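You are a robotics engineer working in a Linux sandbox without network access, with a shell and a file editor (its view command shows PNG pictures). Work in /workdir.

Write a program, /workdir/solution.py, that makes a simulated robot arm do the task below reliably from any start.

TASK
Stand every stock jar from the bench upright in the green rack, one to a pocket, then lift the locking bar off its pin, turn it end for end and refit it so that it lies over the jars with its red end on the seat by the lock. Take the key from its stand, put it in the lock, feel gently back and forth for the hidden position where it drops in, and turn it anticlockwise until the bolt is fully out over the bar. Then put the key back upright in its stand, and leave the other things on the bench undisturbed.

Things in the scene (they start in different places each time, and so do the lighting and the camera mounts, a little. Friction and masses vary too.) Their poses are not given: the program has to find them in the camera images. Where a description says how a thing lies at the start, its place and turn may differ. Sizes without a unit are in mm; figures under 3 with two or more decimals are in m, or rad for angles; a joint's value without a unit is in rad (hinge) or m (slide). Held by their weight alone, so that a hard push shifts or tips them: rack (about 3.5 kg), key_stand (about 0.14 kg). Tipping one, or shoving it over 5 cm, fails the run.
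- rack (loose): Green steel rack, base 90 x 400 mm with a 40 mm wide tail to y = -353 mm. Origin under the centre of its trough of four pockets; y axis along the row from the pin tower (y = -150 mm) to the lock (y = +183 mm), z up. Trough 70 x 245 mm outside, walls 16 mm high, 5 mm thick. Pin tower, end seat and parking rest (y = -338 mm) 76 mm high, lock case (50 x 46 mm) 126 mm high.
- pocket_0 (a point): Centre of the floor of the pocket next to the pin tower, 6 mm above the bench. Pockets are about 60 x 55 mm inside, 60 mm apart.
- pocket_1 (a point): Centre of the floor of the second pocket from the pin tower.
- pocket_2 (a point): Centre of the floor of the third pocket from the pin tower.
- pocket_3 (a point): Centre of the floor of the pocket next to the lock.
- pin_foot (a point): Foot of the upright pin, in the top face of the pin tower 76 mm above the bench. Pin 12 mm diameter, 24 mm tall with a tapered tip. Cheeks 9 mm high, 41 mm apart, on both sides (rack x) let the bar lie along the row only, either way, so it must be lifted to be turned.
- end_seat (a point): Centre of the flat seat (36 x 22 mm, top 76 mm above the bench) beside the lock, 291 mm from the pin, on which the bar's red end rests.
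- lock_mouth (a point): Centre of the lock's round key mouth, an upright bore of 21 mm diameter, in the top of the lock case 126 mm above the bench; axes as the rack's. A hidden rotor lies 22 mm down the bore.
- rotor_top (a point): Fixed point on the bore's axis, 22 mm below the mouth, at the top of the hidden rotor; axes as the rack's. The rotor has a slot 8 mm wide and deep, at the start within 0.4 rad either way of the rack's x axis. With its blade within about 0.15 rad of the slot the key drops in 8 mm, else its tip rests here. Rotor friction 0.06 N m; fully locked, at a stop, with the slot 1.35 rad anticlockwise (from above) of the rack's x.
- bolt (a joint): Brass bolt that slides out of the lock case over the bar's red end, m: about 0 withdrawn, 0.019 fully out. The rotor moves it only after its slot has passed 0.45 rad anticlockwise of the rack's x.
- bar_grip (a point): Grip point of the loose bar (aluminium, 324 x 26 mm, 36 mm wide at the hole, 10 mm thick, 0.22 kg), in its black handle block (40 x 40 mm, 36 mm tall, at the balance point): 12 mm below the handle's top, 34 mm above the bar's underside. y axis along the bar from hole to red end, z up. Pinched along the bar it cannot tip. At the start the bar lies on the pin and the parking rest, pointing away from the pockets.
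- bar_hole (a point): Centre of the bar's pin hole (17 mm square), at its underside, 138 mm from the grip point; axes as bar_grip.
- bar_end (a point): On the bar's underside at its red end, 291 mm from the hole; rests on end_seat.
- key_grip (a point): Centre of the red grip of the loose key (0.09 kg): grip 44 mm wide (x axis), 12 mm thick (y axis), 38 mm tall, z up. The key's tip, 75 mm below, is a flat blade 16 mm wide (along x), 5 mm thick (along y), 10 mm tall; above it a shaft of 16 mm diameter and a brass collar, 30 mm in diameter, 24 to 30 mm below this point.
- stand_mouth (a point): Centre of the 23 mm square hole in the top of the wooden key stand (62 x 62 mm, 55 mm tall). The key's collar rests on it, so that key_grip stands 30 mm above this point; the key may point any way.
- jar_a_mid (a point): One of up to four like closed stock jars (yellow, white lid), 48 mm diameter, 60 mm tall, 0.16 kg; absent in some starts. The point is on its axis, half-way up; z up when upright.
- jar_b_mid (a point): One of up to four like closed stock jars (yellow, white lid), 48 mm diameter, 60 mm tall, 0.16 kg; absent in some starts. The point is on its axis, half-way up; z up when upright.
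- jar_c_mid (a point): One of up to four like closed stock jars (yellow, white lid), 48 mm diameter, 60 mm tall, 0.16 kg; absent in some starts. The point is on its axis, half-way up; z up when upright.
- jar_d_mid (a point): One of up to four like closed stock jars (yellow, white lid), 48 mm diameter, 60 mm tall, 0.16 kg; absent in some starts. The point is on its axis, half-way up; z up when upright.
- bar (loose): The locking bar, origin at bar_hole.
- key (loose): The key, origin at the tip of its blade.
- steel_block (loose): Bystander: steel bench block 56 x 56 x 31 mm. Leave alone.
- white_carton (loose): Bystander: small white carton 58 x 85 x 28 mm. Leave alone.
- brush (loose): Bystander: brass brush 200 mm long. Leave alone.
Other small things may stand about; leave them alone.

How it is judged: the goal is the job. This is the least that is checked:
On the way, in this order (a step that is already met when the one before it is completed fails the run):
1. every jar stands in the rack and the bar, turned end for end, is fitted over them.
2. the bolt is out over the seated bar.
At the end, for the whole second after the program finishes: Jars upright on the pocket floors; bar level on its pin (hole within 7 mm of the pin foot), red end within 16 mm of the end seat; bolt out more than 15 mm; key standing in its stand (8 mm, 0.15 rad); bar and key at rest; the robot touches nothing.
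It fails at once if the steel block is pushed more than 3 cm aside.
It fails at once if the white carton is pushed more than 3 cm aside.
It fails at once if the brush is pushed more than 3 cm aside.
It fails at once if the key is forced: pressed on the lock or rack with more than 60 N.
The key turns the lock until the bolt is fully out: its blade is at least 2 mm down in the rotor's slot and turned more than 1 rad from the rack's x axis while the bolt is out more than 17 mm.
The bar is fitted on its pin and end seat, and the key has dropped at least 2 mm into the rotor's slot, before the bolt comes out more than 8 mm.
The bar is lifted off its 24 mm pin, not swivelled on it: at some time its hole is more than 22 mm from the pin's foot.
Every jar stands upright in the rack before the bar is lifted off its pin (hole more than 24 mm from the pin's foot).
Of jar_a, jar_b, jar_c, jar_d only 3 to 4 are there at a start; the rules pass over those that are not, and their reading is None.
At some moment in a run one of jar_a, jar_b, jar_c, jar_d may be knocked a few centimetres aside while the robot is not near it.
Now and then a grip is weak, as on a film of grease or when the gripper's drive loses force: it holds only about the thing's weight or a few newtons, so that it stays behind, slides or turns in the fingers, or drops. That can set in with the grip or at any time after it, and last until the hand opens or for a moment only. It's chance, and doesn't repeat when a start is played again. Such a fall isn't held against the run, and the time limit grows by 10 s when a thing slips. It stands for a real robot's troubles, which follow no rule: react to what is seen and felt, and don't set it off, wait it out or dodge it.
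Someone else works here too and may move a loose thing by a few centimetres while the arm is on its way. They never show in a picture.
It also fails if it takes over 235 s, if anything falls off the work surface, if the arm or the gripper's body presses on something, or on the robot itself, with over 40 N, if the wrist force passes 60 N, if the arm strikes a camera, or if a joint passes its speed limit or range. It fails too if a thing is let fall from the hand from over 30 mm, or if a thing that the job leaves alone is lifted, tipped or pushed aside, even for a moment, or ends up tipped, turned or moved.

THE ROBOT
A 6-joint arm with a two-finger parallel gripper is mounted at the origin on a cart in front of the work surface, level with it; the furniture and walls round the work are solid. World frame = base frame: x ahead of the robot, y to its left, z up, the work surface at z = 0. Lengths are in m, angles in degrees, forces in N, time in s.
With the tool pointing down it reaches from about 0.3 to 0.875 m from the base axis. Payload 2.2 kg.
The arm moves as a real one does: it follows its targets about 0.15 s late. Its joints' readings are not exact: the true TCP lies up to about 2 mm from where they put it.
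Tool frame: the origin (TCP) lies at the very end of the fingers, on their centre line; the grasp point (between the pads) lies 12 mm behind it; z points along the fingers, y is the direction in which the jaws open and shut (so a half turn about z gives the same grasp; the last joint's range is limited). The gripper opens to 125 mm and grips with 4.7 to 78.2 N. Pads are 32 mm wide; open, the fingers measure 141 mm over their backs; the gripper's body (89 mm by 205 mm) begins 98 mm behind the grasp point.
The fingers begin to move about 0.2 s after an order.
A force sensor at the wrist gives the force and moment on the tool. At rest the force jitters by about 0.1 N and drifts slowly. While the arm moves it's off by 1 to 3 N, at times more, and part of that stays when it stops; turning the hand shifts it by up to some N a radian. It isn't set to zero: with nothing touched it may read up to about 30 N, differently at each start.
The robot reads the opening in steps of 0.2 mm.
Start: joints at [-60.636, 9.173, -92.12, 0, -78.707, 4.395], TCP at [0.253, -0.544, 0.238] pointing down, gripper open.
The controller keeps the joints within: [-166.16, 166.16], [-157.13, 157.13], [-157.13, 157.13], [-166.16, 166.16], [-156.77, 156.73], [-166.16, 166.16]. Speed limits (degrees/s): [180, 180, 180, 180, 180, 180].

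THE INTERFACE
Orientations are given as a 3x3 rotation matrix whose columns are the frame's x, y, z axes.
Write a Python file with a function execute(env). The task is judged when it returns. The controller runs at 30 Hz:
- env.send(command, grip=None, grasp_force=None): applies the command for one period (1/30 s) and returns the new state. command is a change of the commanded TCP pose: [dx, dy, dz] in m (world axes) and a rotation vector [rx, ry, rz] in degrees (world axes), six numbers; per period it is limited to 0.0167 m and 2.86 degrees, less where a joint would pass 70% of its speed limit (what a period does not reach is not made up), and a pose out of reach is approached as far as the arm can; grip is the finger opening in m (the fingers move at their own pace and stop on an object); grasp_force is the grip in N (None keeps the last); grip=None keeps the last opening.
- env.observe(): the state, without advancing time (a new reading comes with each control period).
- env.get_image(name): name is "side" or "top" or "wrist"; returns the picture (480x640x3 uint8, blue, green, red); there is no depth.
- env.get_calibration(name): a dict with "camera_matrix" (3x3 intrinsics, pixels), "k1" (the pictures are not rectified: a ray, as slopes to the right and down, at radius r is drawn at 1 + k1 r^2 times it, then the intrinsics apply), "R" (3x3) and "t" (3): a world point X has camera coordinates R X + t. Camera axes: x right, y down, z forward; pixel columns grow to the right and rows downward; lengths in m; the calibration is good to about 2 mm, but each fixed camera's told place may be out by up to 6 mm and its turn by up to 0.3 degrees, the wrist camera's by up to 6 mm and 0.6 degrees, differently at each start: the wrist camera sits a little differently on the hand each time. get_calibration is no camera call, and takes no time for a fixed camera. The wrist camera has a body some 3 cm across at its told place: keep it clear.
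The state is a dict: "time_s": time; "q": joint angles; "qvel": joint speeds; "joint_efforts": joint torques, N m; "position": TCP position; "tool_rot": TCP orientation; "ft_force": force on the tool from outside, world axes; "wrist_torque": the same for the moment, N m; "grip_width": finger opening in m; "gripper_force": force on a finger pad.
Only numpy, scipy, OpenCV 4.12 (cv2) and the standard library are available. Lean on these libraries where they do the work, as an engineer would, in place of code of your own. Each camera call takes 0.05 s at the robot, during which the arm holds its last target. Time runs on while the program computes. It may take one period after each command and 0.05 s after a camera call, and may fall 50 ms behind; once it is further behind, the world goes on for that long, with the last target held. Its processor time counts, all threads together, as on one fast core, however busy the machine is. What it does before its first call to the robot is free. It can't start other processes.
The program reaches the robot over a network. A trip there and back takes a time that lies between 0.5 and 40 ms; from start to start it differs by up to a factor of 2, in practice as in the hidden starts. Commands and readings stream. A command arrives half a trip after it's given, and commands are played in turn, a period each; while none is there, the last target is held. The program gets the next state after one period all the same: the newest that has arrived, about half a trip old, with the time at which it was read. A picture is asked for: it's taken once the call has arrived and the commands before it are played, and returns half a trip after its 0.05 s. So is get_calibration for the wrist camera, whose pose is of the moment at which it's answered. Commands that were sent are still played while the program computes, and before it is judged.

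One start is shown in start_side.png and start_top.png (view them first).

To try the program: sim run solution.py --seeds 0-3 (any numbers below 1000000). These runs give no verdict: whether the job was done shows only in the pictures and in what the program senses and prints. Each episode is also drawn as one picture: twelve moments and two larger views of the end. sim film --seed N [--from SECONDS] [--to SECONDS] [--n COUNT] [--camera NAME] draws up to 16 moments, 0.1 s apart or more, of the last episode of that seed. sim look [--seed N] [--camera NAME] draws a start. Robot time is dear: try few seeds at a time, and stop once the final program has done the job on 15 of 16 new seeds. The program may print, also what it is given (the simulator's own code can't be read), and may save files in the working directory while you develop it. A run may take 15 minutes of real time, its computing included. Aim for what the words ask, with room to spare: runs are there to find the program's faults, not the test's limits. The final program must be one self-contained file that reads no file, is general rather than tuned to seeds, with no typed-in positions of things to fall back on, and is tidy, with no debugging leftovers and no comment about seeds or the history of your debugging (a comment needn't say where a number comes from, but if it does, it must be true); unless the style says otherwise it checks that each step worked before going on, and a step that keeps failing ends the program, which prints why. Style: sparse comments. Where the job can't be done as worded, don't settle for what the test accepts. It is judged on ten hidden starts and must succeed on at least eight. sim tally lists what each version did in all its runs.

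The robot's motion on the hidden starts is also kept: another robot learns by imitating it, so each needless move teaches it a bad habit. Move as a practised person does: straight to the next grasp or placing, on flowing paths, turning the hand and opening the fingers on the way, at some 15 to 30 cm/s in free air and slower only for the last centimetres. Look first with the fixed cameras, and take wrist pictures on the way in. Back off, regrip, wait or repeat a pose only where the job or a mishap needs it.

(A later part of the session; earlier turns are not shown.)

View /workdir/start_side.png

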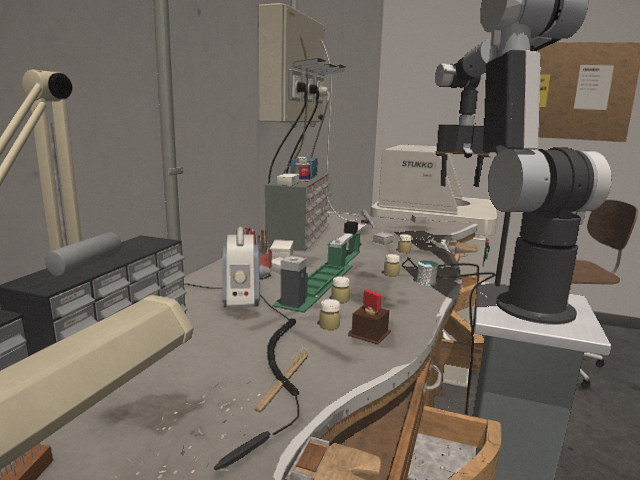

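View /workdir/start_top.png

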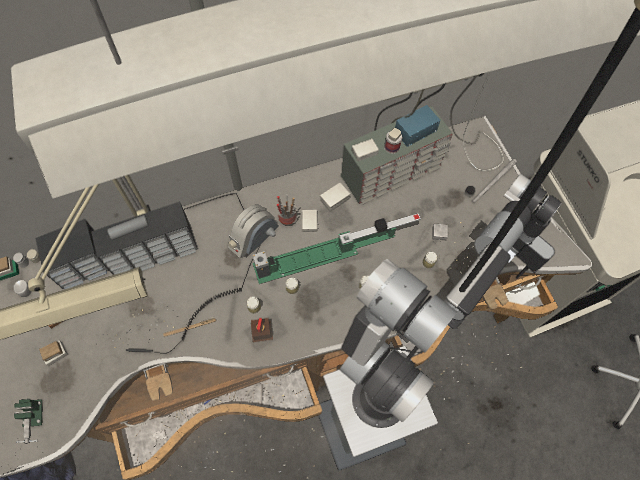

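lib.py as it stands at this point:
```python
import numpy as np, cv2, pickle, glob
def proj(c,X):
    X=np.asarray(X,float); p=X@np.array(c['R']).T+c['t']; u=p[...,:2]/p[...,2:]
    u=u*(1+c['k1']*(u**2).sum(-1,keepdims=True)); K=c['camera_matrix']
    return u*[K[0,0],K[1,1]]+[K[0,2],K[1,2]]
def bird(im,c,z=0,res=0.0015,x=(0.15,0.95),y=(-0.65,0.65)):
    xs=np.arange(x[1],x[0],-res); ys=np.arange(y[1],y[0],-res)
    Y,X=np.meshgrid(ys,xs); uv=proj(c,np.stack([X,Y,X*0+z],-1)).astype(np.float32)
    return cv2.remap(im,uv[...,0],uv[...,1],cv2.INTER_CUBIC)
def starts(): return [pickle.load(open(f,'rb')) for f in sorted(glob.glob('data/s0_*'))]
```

```bash
cd /workdir; cat > probe1.py <<'E'
import numpy as np, cv2, pickle, time
from scipy.spatial.transform import Rotation as Ro
def down(yaw):
    c,s=np.cos(np.radians(yaw)),np.sin(np.radians(yaw)); return np.array([[c,s,0],[s,-c,0],[0,0,-1.]])
def execute(env):
    s=env.observe(); log=[]; pics=[]
    P=np.array(s['position']); Y=np.degrees(np.arctan2(s['tool_rot'][1][0],s['tool_rot'][0][0]))
    def shot(tag):
        t0=env.observe()['time_s']; im=env.get_image('wrist'); s1=env.observe(); c=env.get_calibration('wrist'); s2=env.observe()
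        pics.append(dict(tag=tag,im=im,c=c,t0=t0,s1=s1,s2=s2))
    def go(p,yaw,grip=None,mid=False):
        nonlocal P,Y
        p=np.array(p); T=max(np.linalg.norm(p-P)/0.2,abs(yaw-Y)/45,0.8); n=int(T*30); p0,y0=P.copy(),Y
        for i in range(1,n+21):
            u=min(i/n,1); u=u*u*(3-2*u); q=p0+(p-p0)*u; y=y0+(yaw-y0)*u
            st=env.send(list(q-P)+[0,0,y-Y],grip=grip); P,Y=q,y; log.append((P.copy(),Y,st))
            if mid and i==n//2: shot('mid')
        shot('end')
    shot('start')
    go([0.5,-0.2,0.25],-90,mid=True)
    go([0.6,-0.13,0.18],-90)
    go([0.6,0.12,0.25],-90,mid=True)
    go([0.6,0.2,0.12],-90,grip=0.048)
    go([0.6,0.2,0.2],-45)
    go([0.6,0.3,0.17],0,grip=0.012)
    go([0.42,0.42,0.15],0,grip=0.06)
    go([0.5,0.26,0.14],0,grip=0.08)
    go([0.6,0.15,0.22],0,mid=True)
    go([0.62,0.0,0.16],0,grip=0.04)
    go([0.62,-0.15,0.17],0)
    go([0.6,0.1,0.2],90)
    go([0.6,0.26,0.17],90)
    pickle.dump((log,pics),open('/workdir/data/p1.pkl','wb'))
E
sim run probe1.py --seeds 0; python3 -c "
from lib import *
log,pics=pickle.load(open('data/p1.pkl','rb'))
ims=[p['im'] for p in pics[1:]]
print(len(ims))
for k in range(2): cv2.imwrite(f'v{k}.png',np.vstack([np.hstack((ims+ims)[9*k+i:9*k+i+3]) for i in (0,3,6)]))
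np.set_printoptions(precision=4,suppress=True,linewidth=200)
for p in pics:
  s=p['s2'];c=p['c'];R=s['tool_rot']; C=-c['R'].T@c['t']
  print(p['tag'],p['t0'],p['s1']['time_s'],s['time_s'],s['position'],R.T@(C-s['position']),(c['R']@R)[2],s['q'])
for P,Y,s in log[::6]: print(round(s['time_s'],3),P,(s['position']-P)*1000,round(Y,1),round(np.degrees(np.arctan2(s['tool_rot'][1,0],s['tool_rot'][0,0]))-Y,2),s['tool_rot'][:2,2],s['ft_force'].round(1),s['wrist_torque'].round(2),round(s['grip_width'],4))
"
```

View /workdir/v0.png

View /workdir/v1.png

```text
seed 0: ran (24.98 s)
  peaks (forces smoothed over 0.04 s; joint_speed as a share of its limit): {'wrist_N': 2.55, 'joint_speed': 0.36}
seed 0 drawn, picture: /workdir/pics/film_13_0.png
1 run
16
start 0.0 0.05 0.05 [ 0.2537 -0.5427  0.2345] [ 0.0719  0.0075 -0.2043] [-0.2232  0.0009  0.9748] [-60.6338   9.5408 -92.1235   0.1376 -78.7281   4.3926]
mid 1.0833 1.1333 1.1333 [ 0.3597 -0.3988  0.2461] [ 0.0719  0.0074 -0.2043] [-0.2232  0.0009  0.9748] [ -43.078    -0.0896 -101.115     0.0582  -78.7667   32.5008]
end 2.8667 2.925 2.925 [ 0.4995 -0.2013  0.254 ] [ 0.0719  0.0074 -0.2043] [-0.2232  0.0009  0.9748] [ -17.0582    0.1144 -100.0709    0.0084  -79.8123   72.933 ]
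end 4.3917 4.4417 4.4417 [ 0.5996 -0.1314  0.1843] [ 0.072   0.0074 -0.2043] [-0.2232  0.001   0.9748] [ -8.0738  12.908  -93.7133   0.0049 -73.3519  81.926 ]
mid 5.075 5.125 5.125 [ 0.5995 -0.0308  0.2114] [ 0.072   0.0074 -0.2043] [-0.2232  0.0009  0.9748] [  1.4443  10.0701 -94.0283   0.0007 -75.9179  91.3313]
end 6.425 6.475 6.475 [0.5996 0.1184 0.254 ] [ 0.072   0.0074 -0.2043] [-0.2232  0.0009  0.9748] [ 15.4895  10.3429 -89.1439  -0.0144 -80.5166 105.4963]
end 7.9417 8.0 8.0 [0.5999 0.1986 0.1245] [ 0.0719  0.0074 -0.2043] [-0.2232  0.0009  0.9748] [ 22.4811  18.1538 -94.0428   0.0155 -67.7623 112.4906]
end 9.6667 9.7167 9.7167 [0.5995 0.1988 0.2038] [ 0.072   0.0074 -0.2043] [-0.2232  0.0009  0.9748] [ 22.5189  14.6471 -89.5255   0.0027 -75.8358  67.4923]
end 11.3833 11.4333 11.4333 [0.5996 0.2985 0.1741] [ 0.072   0.0074 -0.2043] [-0.2232  0.0009  0.9748] [ 30.4071  20.9987 -84.9264  -0.0114 -74.0795  30.3956]
end 13.1667 13.2167 13.2167 [0.4201 0.4185 0.1542] [ 0.0719  0.0074 -0.2043] [-0.2232  0.0009  0.9748] [ 49.334   11.4324 -98.771   -0.0001 -69.7727  49.368 ]
end 14.75 14.8083 14.8083 [0.4995 0.2591 0.1442] [ 0.0719  0.0074 -0.2043] [-0.2232  0.0009  0.9748] [  32.1014    7.8644 -103.9512    0.001   -68.1711   32.0439]
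mid 15.2083 15.2583 15.2583 [0.5324 0.2234 0.17  ] [ 0.0719  0.0074 -0.2043] [-0.2232  0.0009  0.9748] [  27.3237    8.5277 -100.3073    0.0051  -71.1011   27.2964]
end 16.3583 16.4083 16.4083 [0.5994 0.1491 0.2239] [ 0.072   0.0074 -0.2043] [-0.2232  0.0009  0.9748] [ 18.2459  12.0613 -90.3968  -0.0159 -77.5538  18.1779]
end 17.875 17.925 17.925 [ 0.6195 -0.0005  0.164 ] [ 0.0719  0.0074 -0.2043] [-0.2232  0.0009  0.9748] [  4.1936  14.5838 -93.9657   0.0178 -71.4504   4.1177]
end 19.3917 19.4417 19.45 [ 0.6197 -0.1507  0.1739] [ 0.072   0.0074 -0.2043] [-0.2232  0.0009  0.9748] [ -9.5276  16.6194 -90.4126  -0.0109 -72.9709  -9.6074]
end 22.1167 22.1667 22.1667 [0.5995 0.0988 0.2039] [ 0.0719  0.0074 -0.2043] [-0.2232  0.0009  0.9748] [ 13.6845  11.3362 -93.3938   0.0163 -75.2755 -76.333 ]
end 23.6333 23.6833 23.6833 [0.5998 0.2581 0.1741] [ 0.072   0.0074 -0.2043] [-0.2232  0.0009  0.9748] [ 27.32    18.6861 -87.8399  -0.0007 -73.4716 -62.6427]
0.083 [ 0.2539 -0.5424  0.2345] [-0.2381 -0.2831 -0.009 ] -65.1 0.01 [-0.0013  0.0071] [  3.5   7.  -12.1] [0.21 0.01 0.07] 0.1251
0.283 [ 0.2622 -0.531   0.235 ] [ -7.0238 -10.4907   1.5365] -65.9 0.47 [-0.0008  0.0036] [  3.5   5.4 -12.1] [0.12 0.05 0.06] 0.1251
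0.483 [ 0.2809 -0.5049  0.2362] [-13.5475 -19.5438   2.9446] -67.8 1.22 [0.0001 0.0013] [  3.8   6.6 -12. ] [0.2  0.03 0.06] 0.1251
0.683 [ 0.3074 -0.468   0.2379] [-18.5909 -26.9639   3.0922] -70.5 1.81 [0.0004 0.0007] [  2.    7.3 -12. ] [0.19 0.02 0.07] 0.1251
0.883 [ 0.3393 -0.4236  0.2399] [-21.7144 -32.3209   3.2651] -73.7 2.2 [ 0.0013 -0.0004] [  3.2   6.  -13.1] [0.21 0.   0.06] 0.1251
1.083 [ 0.3739 -0.3754  0.2421] [-22.8239 -35.3532   3.4784] -77.2 2.42 [ 0.0032 -0.002 ] [  4.5   8.4 -11.6] [ 0.25 -0.01  0.08] 0.1251
1.333 [ 0.4088 -0.3269  0.2443] [-22.0385 -33.7428   3.4631] -80.8 2.3 [ 0.0028 -0.0019] [  3.7   7.4 -13.1] [ 0.28 -0.06  0.07] 0.1251
1.533 [ 0.4413 -0.2817  0.2463] [-21.213  -32.9686   3.8098] -84.1 2.31 [ 0.0036 -0.0021] [  4.8   7.6 -12.9] [ 0.24 -0.04  0.08] 0.1251
1.733 [ 0.4689 -0.2432  0.248 ] [-19.1572 -27.1152   2.9677] -86.9 2.04 [ 0.0019 -0.0007] [  7.    7.8 -12.4] [ 0.28 -0.08  0.06] 0.1251
1.933 [ 0.4891 -0.2152  0.2493] [-13.8205 -19.6381   3.5053] -88.9 1.56 [ 0.0026 -0.0007] [  7.7   6.8 -11.9] [ 0.31 -0.12  0.06] 0.1251
2.133 [ 0.4993 -0.201   0.25  ] [-6.8837 -9.6168  3.7889] -89.9 0.88 [ 0.0024 -0.0004] [  6.3   6.9 -11.9] [ 0.32 -0.13  0.06] 0.1251
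2.333 [ 0.5  -0.2   0.25] [-1.1847 -1.7667  4.0512] -90.0 0.2 [ 0.0011 -0.0001] [  6.8   7.  -12.3] [ 0.27 -0.11  0.07] 0.1251
2.533 [ 0.5  -0.2   0.25] [-0.7647 -1.6011  3.9761] -90.0 -0.01 [0.0002 0.0001] [  6.    6.  -12.3] [ 0.25 -0.09  0.08] 0.1251
2.733 [ 0.5  -0.2   0.25] [-0.6256 -1.6071  4.0043] -90.0 -0.03 [0.0001 0.0001] [  6.3   6.1 -12.6] [ 0.23 -0.09  0.06] 0.1251
2.992 [ 0.502  -0.1986  0.2486] [-2.4098 -2.5812  5.3556] -90.0 0.01 [-0.      0.0002] [  6.3   5.9 -12.5] [ 0.24 -0.09  0.07] 0.1251
3.192 [ 0.5259 -0.1819  0.2319] [-17.7613 -13.5911  16.8354] -90.0 -0.08 [ 0.     -0.0003] [  5.5   4.6 -11.1] [ 0.18 -0.02  0.08] 0.1251
3.392 [ 0.5624 -0.1563  0.2063] [-25.2185 -18.5161  20.832 ] -90.0 0.02 [-0.0015  0.0004] [  5.3   5.4 -11.7] [ 0.23 -0.06  0.08] 0.1251
3.592 [ 0.5926 -0.1352  0.1852] [-20.6501 -14.4222  16.167 ] -90.0 0.13 [-0.0036  0.0009] [  6.3   6.9 -12.7] [ 0.28 -0.15  0.07] 0.1251
3.792 [ 0.6  -0.13  0.18] [-5.5386 -2.7324  3.9912] -90.0 0.19 [-0.0052  0.0012] [  7.5   6.5 -13.2] [ 0.35 -0.21  0.07] 0.1251
3.992 [ 0.6  -0.13  0.18] [-0.7386 -1.4525  4.4047] -90.0 0.03 [-0.0002  0.    ] [  6.5   6.5 -11.7] [ 0.25 -0.11  0.07] 0.1251
4.192 [ 0.6  -0.13  0.18] [-0.5356 -1.4441  4.4102] -90.0 -0.0 [0.0002 0.    ] [  6.3   6.1 -12.2] [ 0.25 -0.09  0.07] 0.1251
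4.392 [ 0.6  -0.13  0.18] [-0.3762 -1.4584  4.3909] -90.0 -0.01 [ 0.0006 -0.    ] [  6.4   6.2 -12.3] [ 0.25 -0.1   0.08] 0.1251
4.642 [ 0.6    -0.1133  0.1847] [  0.0611 -15.4016  -0.1798] -90.0 -0.11 [ 0.0006 -0.0005] [  6.9   4.9 -13.2] [ 0.13 -0.06  0.08] 0.1251
4.842 [ 0.6    -0.071   0.1965] [  0.8659 -31.2045  -3.6693] -90.0 -0.07 [ 0.002  -0.0006] [  6.3   4.7 -12.6] [ 0.16 -0.08  0.08] 0.1251
5.042 [ 0.6    -0.0149  0.2122] [  0.774  -39.4757  -6.118 ] -90.0 0.03 [ 0.0022 -0.0003] [  6.5   4.8 -12.9] [ 0.22 -0.14  0.07] 0.1251
5.292 [0.6    0.0432 0.2285] [ -0.9058 -37.8394  -6.96  ] -90.0 0.05 [-0.0007 -0.0008] [  7.1   3.1 -13.6] [ 0.06 -0.08  0.08] 0.1251
5.492 [0.6    0.0914 0.242 ] [ -0.6512 -32.4587  -5.1968] -90.0 0.17 [0.0007 0.0001] [  5.9   6.  -11.4] [ 0.31 -0.09  0.07] 0.1251
5.692 [0.6    0.118  0.2494] [ -0.6366 -16.5943   0.0556] -90.0 0.27 [0.0024 0.0006] [  6.7   7.5 -10.6] [ 0.35 -0.07  0.07] 0.1251
5.892 [0.6  0.12 0.25] [-0.6186 -2.4106  3.5712] -90.0 0.15 [0.0008 0.0002] [  6.4   6.3 -11.9] [ 0.31 -0.1   0.07] 0.1251
6.092 [0.6  0.12 0.25] [-0.6035 -2.1785  3.6366] -90.0 -0.03 [-0.0005 -0.0004] [  6.6   6.1 -12.4] [ 0.25 -0.1   0.07] 0.1251
6.292 [0.6  0.12 0.25] [-0.364  -2.0752  3.936 ] -90.0 -0.05 [-0.0001 -0.0003] [  6.4   5.8 -12.5] [ 0.25 -0.09  0.07] 0.1251
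6.542 [0.6    0.1216 0.2474] [-0.3882 -3.0947  6.5443] -90.0 0.01 [ 0.     -0.0003] [  6.4   6.  -12.3] [ 0.26 -0.1   0.06] 0.1251
6.742 [0.6    0.1407 0.2163] [  1.8242 -14.973   29.2704] -90.0 -0.06 [0.0053 0.0008] [ 6.7  5.1 -9.9] [ 0.18 -0.12  0.07] 0.1156
6.942 [0.6    0.1699 0.1689] [ -0.1637 -20.9973  36.035 ] -90.0 0.02 [-0.0006 -0.0006] [  6.4   6.2 -11.3] [ 0.23 -0.1   0.06] 0.0634
7.142 [0.6    0.1941 0.1296] [ -1.2202 -16.6734  28.5613] -90.0 0.1 [-0.0032 -0.0009] [  6.1   7.2 -10.9] [ 0.31 -0.1   0.07] 0.0483
7.342 [0.6  0.2  0.12] [-2.4876 -4.1685  7.1718] -90.0 0.15 [-0.0054 -0.0015] [  7.2   6.6 -13.8] [ 0.34 -0.1   0.06] 0.0481
7.542 [0.6  0.2  0.12] [-0.0338 -1.336   5.058 ] -90.0 0.02 [0.0006 0.0005] [  6.9   6.6 -12. ] [ 0.26 -0.13  0.07] 0.0481
7.742 [0.6  0.2  0.12] [ 0.2859 -1.2127  4.98  ] -90.0 -0.01 [0.0015 0.0008] [  6.6   6.3 -12.1] [ 0.26 -0.12  0.08] 0.0481
7.942 [0.6  0.2  0.12] [-0.0757 -1.3474  4.6188] -90.0 -0.02 [0.0008 0.0006] [  6.5   6.4 -12.1] [ 0.25 -0.11  0.08] 0.0481
8.2 [0.6    0.2    0.1283] [-0.4818 -1.2138 -3.9142] -85.3 -3.49 [-0.0001  0.0002] [  6.7   6.8 -12.4] [ 0.29 -0.19  0.06] 0.0481
8.4 [0.6    0.2    0.1482] [ -2.0432  -1.7754 -12.9724] -74.2 -7.59 [-0.0036 -0.0012] [  5.7   6.2 -11.6] [ 0.26 -0.08  0.06] 0.0481
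8.6 [0.6    0.2    0.1718] [ -1.5805  -1.542  -14.9802] -60.8 -9.08 [-0.0026 -0.0007] [  4.6   6.4 -13.2] [ 0.24 -0.03  0.07] 0.0481
8.8 [0.6    0.2    0.1917] [ -1.1879  -1.3573 -11.7207] -49.7 -7.61 [-0.0016 -0.0004] [  3.4   7.7 -12.7] [0.23 0.02 0.05] 0.0481
9.0 [0.6 0.2 0.2] [-0.8746 -1.2535 -3.1518] -45.0 -3.13 [-0.0008 -0.0001] [  1.4   6.6 -11.1] [0.21 0.05 0.06] 0.0481
9.2 [0.6 0.2 0.2] [-1.195  -1.3444  1.6878] -45.0 -0.33 [-0.0017 -0.0003] [  1.3   7.  -12.5] [0.21 0.07 0.06] 0.0481
9.4 [0.6 0.2 0.2] [-0.8432 -1.2101  3.0324] -45.0 -0.01 [-0.001  -0.0001] [  1.2   7.3 -12.1] [0.21 0.06 0.06] 0.0481
9.6 [0.6 0.2 0.2] [-0.5161 -1.2424  3.7066] -45.0 0.02 [-0.0002 -0.0001] [  1.4   7.2 -12.2] [0.2  0.04 0.05] 0.0481
9.85 [0.6    0.2049 0.1985] [-0.4254 -5.8426  5.4538] -42.8 -1.88 [ 0.0001 -0.0001] [  1.3   6.8 -12.1] [0.15 0.06 0.05] 0.0481
10.05 [0.6    0.2259 0.1922] [ -0.7302 -16.8165   9.818 ] -33.3 -6.5 [-0.0002 -0.0005] [  0.4   7.7 -12.7] [0.15 0.07 0.04] 0.0227
10.25 [0.6    0.255  0.1835] [ -0.7951 -21.9245  11.0817] -20.3 -8.91 [-0.0007 -0.0007] [ -2.6   7.1 -12.1] [0.13 0.09 0.05] 0.0122
10.45 [0.6    0.2825 0.1753] [ -0.9688 -20.2513  10.3211] -7.9 -8.38 [-0.0011 -0.0008] [ -2.4   7.  -13.1] [0.14 0.14 0.04] 0.012
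10.65 [0.6    0.2987 0.1704] [ -1.2917 -11.8725   7.4174] -0.6 -4.85 [-0.0017 -0.001 ] [ -2.2   4.6 -11.6] [0.15 0.12 0.04] 0.012
10.85 [0.6  0.3  0.17] [-1.3794 -2.2518  4.3409] 0.0 -0.62 [-0.0017 -0.001 ] [ -3.7   4.6 -12.8] [0.12 0.13 0.04] 0.012
11.05 [0.6  0.3  0.17] [-0.5396 -1.5949  4.4405] 0.0 -0.04 [-0.0001 -0.0003] [ -3.1   4.6 -12.3] [0.07 0.15 0.03] 0.012
11.25 [0.6  0.3  0.17] [-0.4134 -1.4813  4.1888] 0.0 0.01 [ 0.     -0.0002] [ -3.4   4.5 -12.4] [0.06 0.14 0.04] 0.012
11.5 [0.598  0.3013 0.1698] [ 1.6799 -2.8456  4.2472] 0.0 0.01 [ 0.     -0.0003] [ -3.5   4.5 -12.7] [0.06 0.14 0.04] 0.012
11.7 [0.5719 0.3187 0.1669] [ 20.1352 -14.2344   6.1772] 0.0 -0.11 [0.0014 0.0001] [ -2.5   2.9 -11.7] [-0.02  0.02  0.05] 0.0213
11.9 [0.5268 0.3488 0.1619] [ 30.8916 -21.4986   7.8306] 0.0 0.0 [ 0.0007 -0.0001] [ -2.1   3.3 -12.3] [0.04 0.09 0.04] 0.0583
12.1 [0.477  0.382  0.1563] [ 33.3762 -22.5928   8.8105] 0.0 0.11 [0.0011 0.0005] [ -3.2   4.5 -13.3] [0.06 0.13 0.04] 0.0599
12.3 [0.4366 0.4089 0.1518] [ 25.8571 -17.567    8.38  ] 0.0 0.22 [0.0012 0.0011] [ -4.3   5.2 -12.9] [0.12 0.2  0.05] 0.0601
12.5 [0.42 0.42 0.15] [ 8.2348 -6.1456  6.527 ] 0.0 0.33 [0.0008 0.0015] [ -5.    6.4 -12.7] [0.15 0.28 0.04] 0.0601
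12.7 [0.42 0.42 0.15] [ 0.1902 -1.2582  4.5705] 0.0 0.1 [0.0004 0.0007] [ -3.4   4.4 -12.5] [0.08 0.15 0.04] 0.0601
12.9 [0.42 0.42 0.15] [ 0.204  -1.4095  4.399 ] 0.0 -0.03 [0.0005 0.0006] [ -3.2   4.7 -12.2] [0.07 0.13 0.04] 0.0601
13.1 [0.42 0.42 0.15] [ 0.1312 -1.551   4.2628] 0.0 -0.04 [0.0003 0.0004] [ -3.1   4.5 -12.4] [0.06 0.13 0.05] 0.0601
13.35 [0.4251 0.4098 0.1494] [-5.2324  8.5169  4.586 ] 0.0 0.07 [0.0001 0.0003] [ -3.2   5.1 -11.7] [0.14 0.16 0.03] 0.0601
13.55 [0.4464 0.3672 0.1467] [-16.3278  29.6687   5.4037] 0.0 0.25 [-0.0006 -0.0001] [ -4.5   6.7 -12.1] [0.19 0.21 0.04] 0.0774
13.75 [0.4736 0.3128 0.1433] [-19.0221  36.2664   6.3619] 0.0 0.1 [-0.0002 -0.    ] [ -3.9   5.4 -11.8] [0.09 0.15 0.05] 0.08
13.95 [0.4949 0.2702 0.1406] [-14.2581  26.6339   5.89  ] 0.0 -0.06 [-0.0001 -0.0004] [ -4.6   3.4 -11.6] [-0.01  0.11  0.03] 0.08
14.15 [0.5  0.26 0.14] [-3.0908  3.3289  4.2931] 0.0 -0.22 [-0.0004 -0.0009] [ -2.7   4.  -12.5] [-0.11  0.06  0.07] 0.08
14.35 [0.5  0.26 0.14] [-0.7721 -0.4199  4.2048] 0.0 0.04 [0.0003 0.0002] [ -3.3   4.5 -12.2] [0.07 0.14 0.03] 0.08
14.55 [0.5  0.26 0.14] [-0.8048 -0.3676  4.1775] 0.0 0.11 [0.0002 0.0002] [ -3.5   4.6 -12.3] [0.08 0.15 0.05] 0.08
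14.75 [0.5  0.26 0.14] [-0.6036 -0.8047  4.1487] 0.0 0.07 [0.0002 0.0001] [ -3.5   4.4 -12.3] [0.06 0.15 0.04] 0.08
15.008 [0.5145 0.244  0.1516] [-13.2704  11.294   -6.4906] 0.0 0.16 [-0.0016 -0.0003] [ -5.3   4.9 -14. ] [0.16 0.27 0.04] 0.08
15.208 [0.547  0.2083 0.1776] [-22.7118  23.7373 -13.9007] 0.0 0.1 [0.0004 0.0005] [ -4.2   4.8 -12.3] [0.13 0.17 0.04] 0.08
15.458 [0.5809 0.171  0.2047] [-22.2224  22.124  -13.9398] 0.0 0.01 [-0.0006 -0.0007] [ -2.8   5.3 -12. ] [0.01 0.16 0.04] 0.08
15.658 [0.5995 0.1505 0.2196] [-10.7425  10.5608  -5.3132] 0.0 -0.16 [0.0021 0.    ] [ -0.9   2.6 -12.3] [-0.02  0.06  0.04] 0.08
15.858 [0.6  0.15 0.22] [-1.1362 -1.0713  2.6469] 0.0 -0.11 [ 0.0001 -0.0003] [ -3.1   4.3 -12.3] [0.04 0.12 0.06] 0.08
16.058 [0.6  0.15 0.22] [-1.063  -1.0699  3.5079] 0.0 0.06 [-0.0007 -0.0006] [ -3.1   4.4 -12.3] [0.06 0.14 0.05] 0.08
16.258 [0.6  0.15 0.22] [-0.6943 -0.9145  3.9703] 0.0 0.07 [-0.     -0.0003] [ -3.3   4.6 -12.4] [0.05 0.13 0.04] 0.08
16.508 [0.6009 0.1436 0.2174] [-1.4747  5.6009  6.4707] 0.0 0.1 [-0.0002  0.0003] [ -3.5   5.4 -12.2] [0.14 0.16 0.04] 0.08
16.708 [0.6063 0.1025 0.201 ] [-3.1988 29.0959 17.1074] 0.0 0.19 [0.0022 0.0014] [ -3.8   7.  -11.6] [0.21 0.15 0.05] 0.0628
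16.908 [0.6137 0.0475 0.179 ] [-4.9547 36.1246 19.5492] 0.0 0.03 [-0.0001  0.0004] [ -2.4   4.7 -12.5] [0.09 0.14 0.03] 0.0404
17.108 [0.6191 0.0064 0.1626] [-4.0125 24.2777 14.7649] 0.0 -0.16 [-0.0015 -0.0001] [ -3.2   4.3 -10.4] [-0.03  0.12  0.04] 0.04
17.308 [0.62 0.   0.16] [-1.6667  0.8436  4.967 ] 0.0 -0.27 [-0.0026 -0.0002] [ -4.    3.  -13.2] [-0.09  0.13  0.04] 0.04
17.508 [0.62 0.   0.16] [-0.2596 -0.3893  4.574 ] 0.0 0.04 [0.0005 0.0004] [ -3.3   4.4 -12.5] [0.07 0.14 0.05] 0.04
17.708 [0.62 0.   0.16] [-0.0976 -0.4851  4.5729] 0.0 0.07 [0.0009 0.0004] [ -3.8   4.3 -12.5] [0.06 0.15 0.04] 0.04
17.958 [ 0.62   -0.0008  0.1601] [-0.471   0.2778  3.9829] 0.0 0.07 [-0.      0.0003] [ -3.4   4.6 -12.4] [0.06 0.14 0.05] 0.04
18.158 [ 0.62   -0.0308  0.1621] [-0.4838 22.3431  2.0177] 0.0 0.21 [0.0001 0.0008] [ -3.8   5.8 -13. ] [0.23 0.14 0.04] 0.04
18.358 [ 0.62   -0.0844  0.1656] [-0.7774 35.5136  0.3751] 0.0 0.08 [-0.0005  0.0003] [ -3.    4.9 -10.2] [0.11 0.13 0.05] 0.04
18.558 [ 0.62   -0.1332  0.1689] [-0.7793 30.1436  0.6789] 0.0 -0.09 [-0.0004 -0.0004] [ -5.2   4.3 -10.1] [0.01 0.12 0.04] 0.04
18.758 [ 0.62 -0.15  0.17] [-1.3403  6.0121  2.01  ] 0.0 -0.26 [-0.0009 -0.0011] [ -3.3   2.6 -11.4] [-0.11  0.15  0.04] 0.04
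18.958 [ 0.62 -0.15  0.17] [-0.7492 -0.7514  3.4873] 0.0 0.0 [-0.0005 -0.0006] [ -3.2   4.6 -12.2] [0.05 0.13 0.05] 0.04
19.158 [ 0.62 -0.15  0.17] [-0.4798 -0.7379  3.949 ] 0.0 0.09 [-0.0002 -0.0006] [ -3.4   4.5 -12.2] [0.08 0.14 0.04] 0.04
19.358 [ 0.62 -0.15  0.17] [-0.3046 -0.6247  4.0094] 0.0 0.09 [ 0.     -0.0002] [ -3.5   4.5 -12.8] [0.06 0.14 0.05] 0.04
19.617 [ 0.6196 -0.1451  0.1706] [ 0.0824 -5.6329  3.366 ] 1.8 -1.43 [-0. -0.] [ -3.1   4.7 -12.3] [0.06 0.13 0.05] 0.04
19.817 [ 0.6182 -0.1279  0.1727] [  1.2042 -14.8838   2.9   ] 8.0 -4.37 [ 0.0008 -0.0003] [ -4.1   3.2 -11.8] [0.01 0.14 0.04] 0.04
20.017 [ 0.6161 -0.1012  0.1759] [  1.7595 -21.0575   2.2764] 17.6 -6.7 [ 0.0009 -0.0003] [ -4.1   3.1 -13.5] [-0.01  0.15  0.04] 0.04
20.217 [ 0.6134 -0.068   0.1798] [  2.2449 -25.3504   1.889 ] 29.5 -8.32 [ 0.0011 -0.0002] [ -5.7   1.5 -11.8] [-0.05  0.13  0.04] 0.04
20.417 [ 0.6105 -0.0312  0.1843] [  2.5644 -27.4966   1.7911] 42.8 -9.18 [ 0.0014 -0.0001] [ -4.3   1.  -12.4] [-0.07  0.12  0.05] 0.04
20.617 [0.6075 0.006  0.1887] [  2.6438 -27.5934   1.8288] 56.1 -9.3 [0.0015 0.    ] [ -3.4  -1.2 -13.1] [-0.11  0.09  0.04] 0.04
20.817 [0.6047 0.0407 0.1929] [  2.5632 -25.6051   2.1589] 68.6 -8.66 [0.0017 0.0002] [ -4.8  -2.8 -13.2] [-0.14  0.06  0.05] 0.04
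21.017 [0.6024 0.0699 0.1964] [  1.2123 -21.6323   1.6483] 79.2 -7.27 [-0.0001  0.0001] [ -3.6  -3.4 -12.3] [-0.14  0.    0.06] 0.04
21.217 [0.6008 0.0906 0.1989] [  0.0727 -15.5514   1.7177] 86.6 -5.13 [-0.0012  0.0001] [ -0.9  -5.2 -11.5] [-0.14 -0.03  0.05] 0.04
21.417 [0.6    0.0998 0.2   ] [-0.5376 -7.3063  3.2557] 89.9 -2.23 [-0.0003  0.0003] [ -1.9  -3.8 -11.6] [-0.12 -0.04  0.05] 0.04
21.617 [0.6 0.1 0.2] [-0.5175 -1.9232  4.3504] 90.0 -0.25 [0.0006 0.0004] [ -1.6  -5.  -12.4] [-0.16 -0.05  0.06] 0.04
21.817 [0.6 0.1 0.2] [-0.5119 -1.673   3.9926] 90.0 -0.04 [-0.0001  0.0002] [ -1.4  -5.1 -12.4] [-0.17 -0.05  0.05] 0.04
22.017 [0.6 0.1 0.2] [-0.4906 -1.3719  3.9348] 90.0 -0.0 [-0.0002  0.0002] [ -1.6  -5.2 -12.4] [-0.17 -0.05  0.06] 0.04
22.267 [0.6    0.1069 0.1987] [-0.4703 -7.8995  5.2498] 90.0 0.03 [-0.0002  0.0001] [ -1.7  -5.7 -11.9] [-0.23 -0.05  0.05] 0.04
22.467 [0.6    0.1506 0.1905] [ -0.7104 -32.8481  10.0306] 90.0 -0.12 [-0.0013 -0.0005] [ -2.6  -6.2 -12.1] [-0.31 -0.05  0.06] 0.04
22.667 [0.6    0.2094 0.1795] [ -0.6702 -40.9432  11.3026] 90.0 0.04 [-0.0016 -0.0004] [ -1.6  -5.4 -11.8] [-0.2  -0.07  0.06] 0.04
22.867 [0.6    0.2531 0.1713] [ -1.2862 -28.6368   8.5284] 90.0 0.22 [-0.0025 -0.0005] [ -0.2  -2.7 -12.9] [-0.07 -0.06  0.06] 0.04
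23.067 [0.6  0.26 0.17] [-1.8254 -3.9786  3.4602] 90.0 0.28 [-0.0026 -0.0005] [ -2.6  -3.7 -11.7] [-0.01 -0.04  0.05] 0.04
23.267 [0.6  0.26 0.17] [-0.4381 -1.9594  4.2462] 90.0 -0.01 [-0.0003  0.0001] [ -1.7  -5.3 -12.2] [-0.18 -0.06  0.05] 0.04
23.467 [0.6  0.26 0.17] [-0.3144 -1.8888  4.2554] 90.0 -0.04 [0.0001 0.0001] [ -1.8  -5.3 -12.3] [-0.18 -0.05  0.05] 0.04
```

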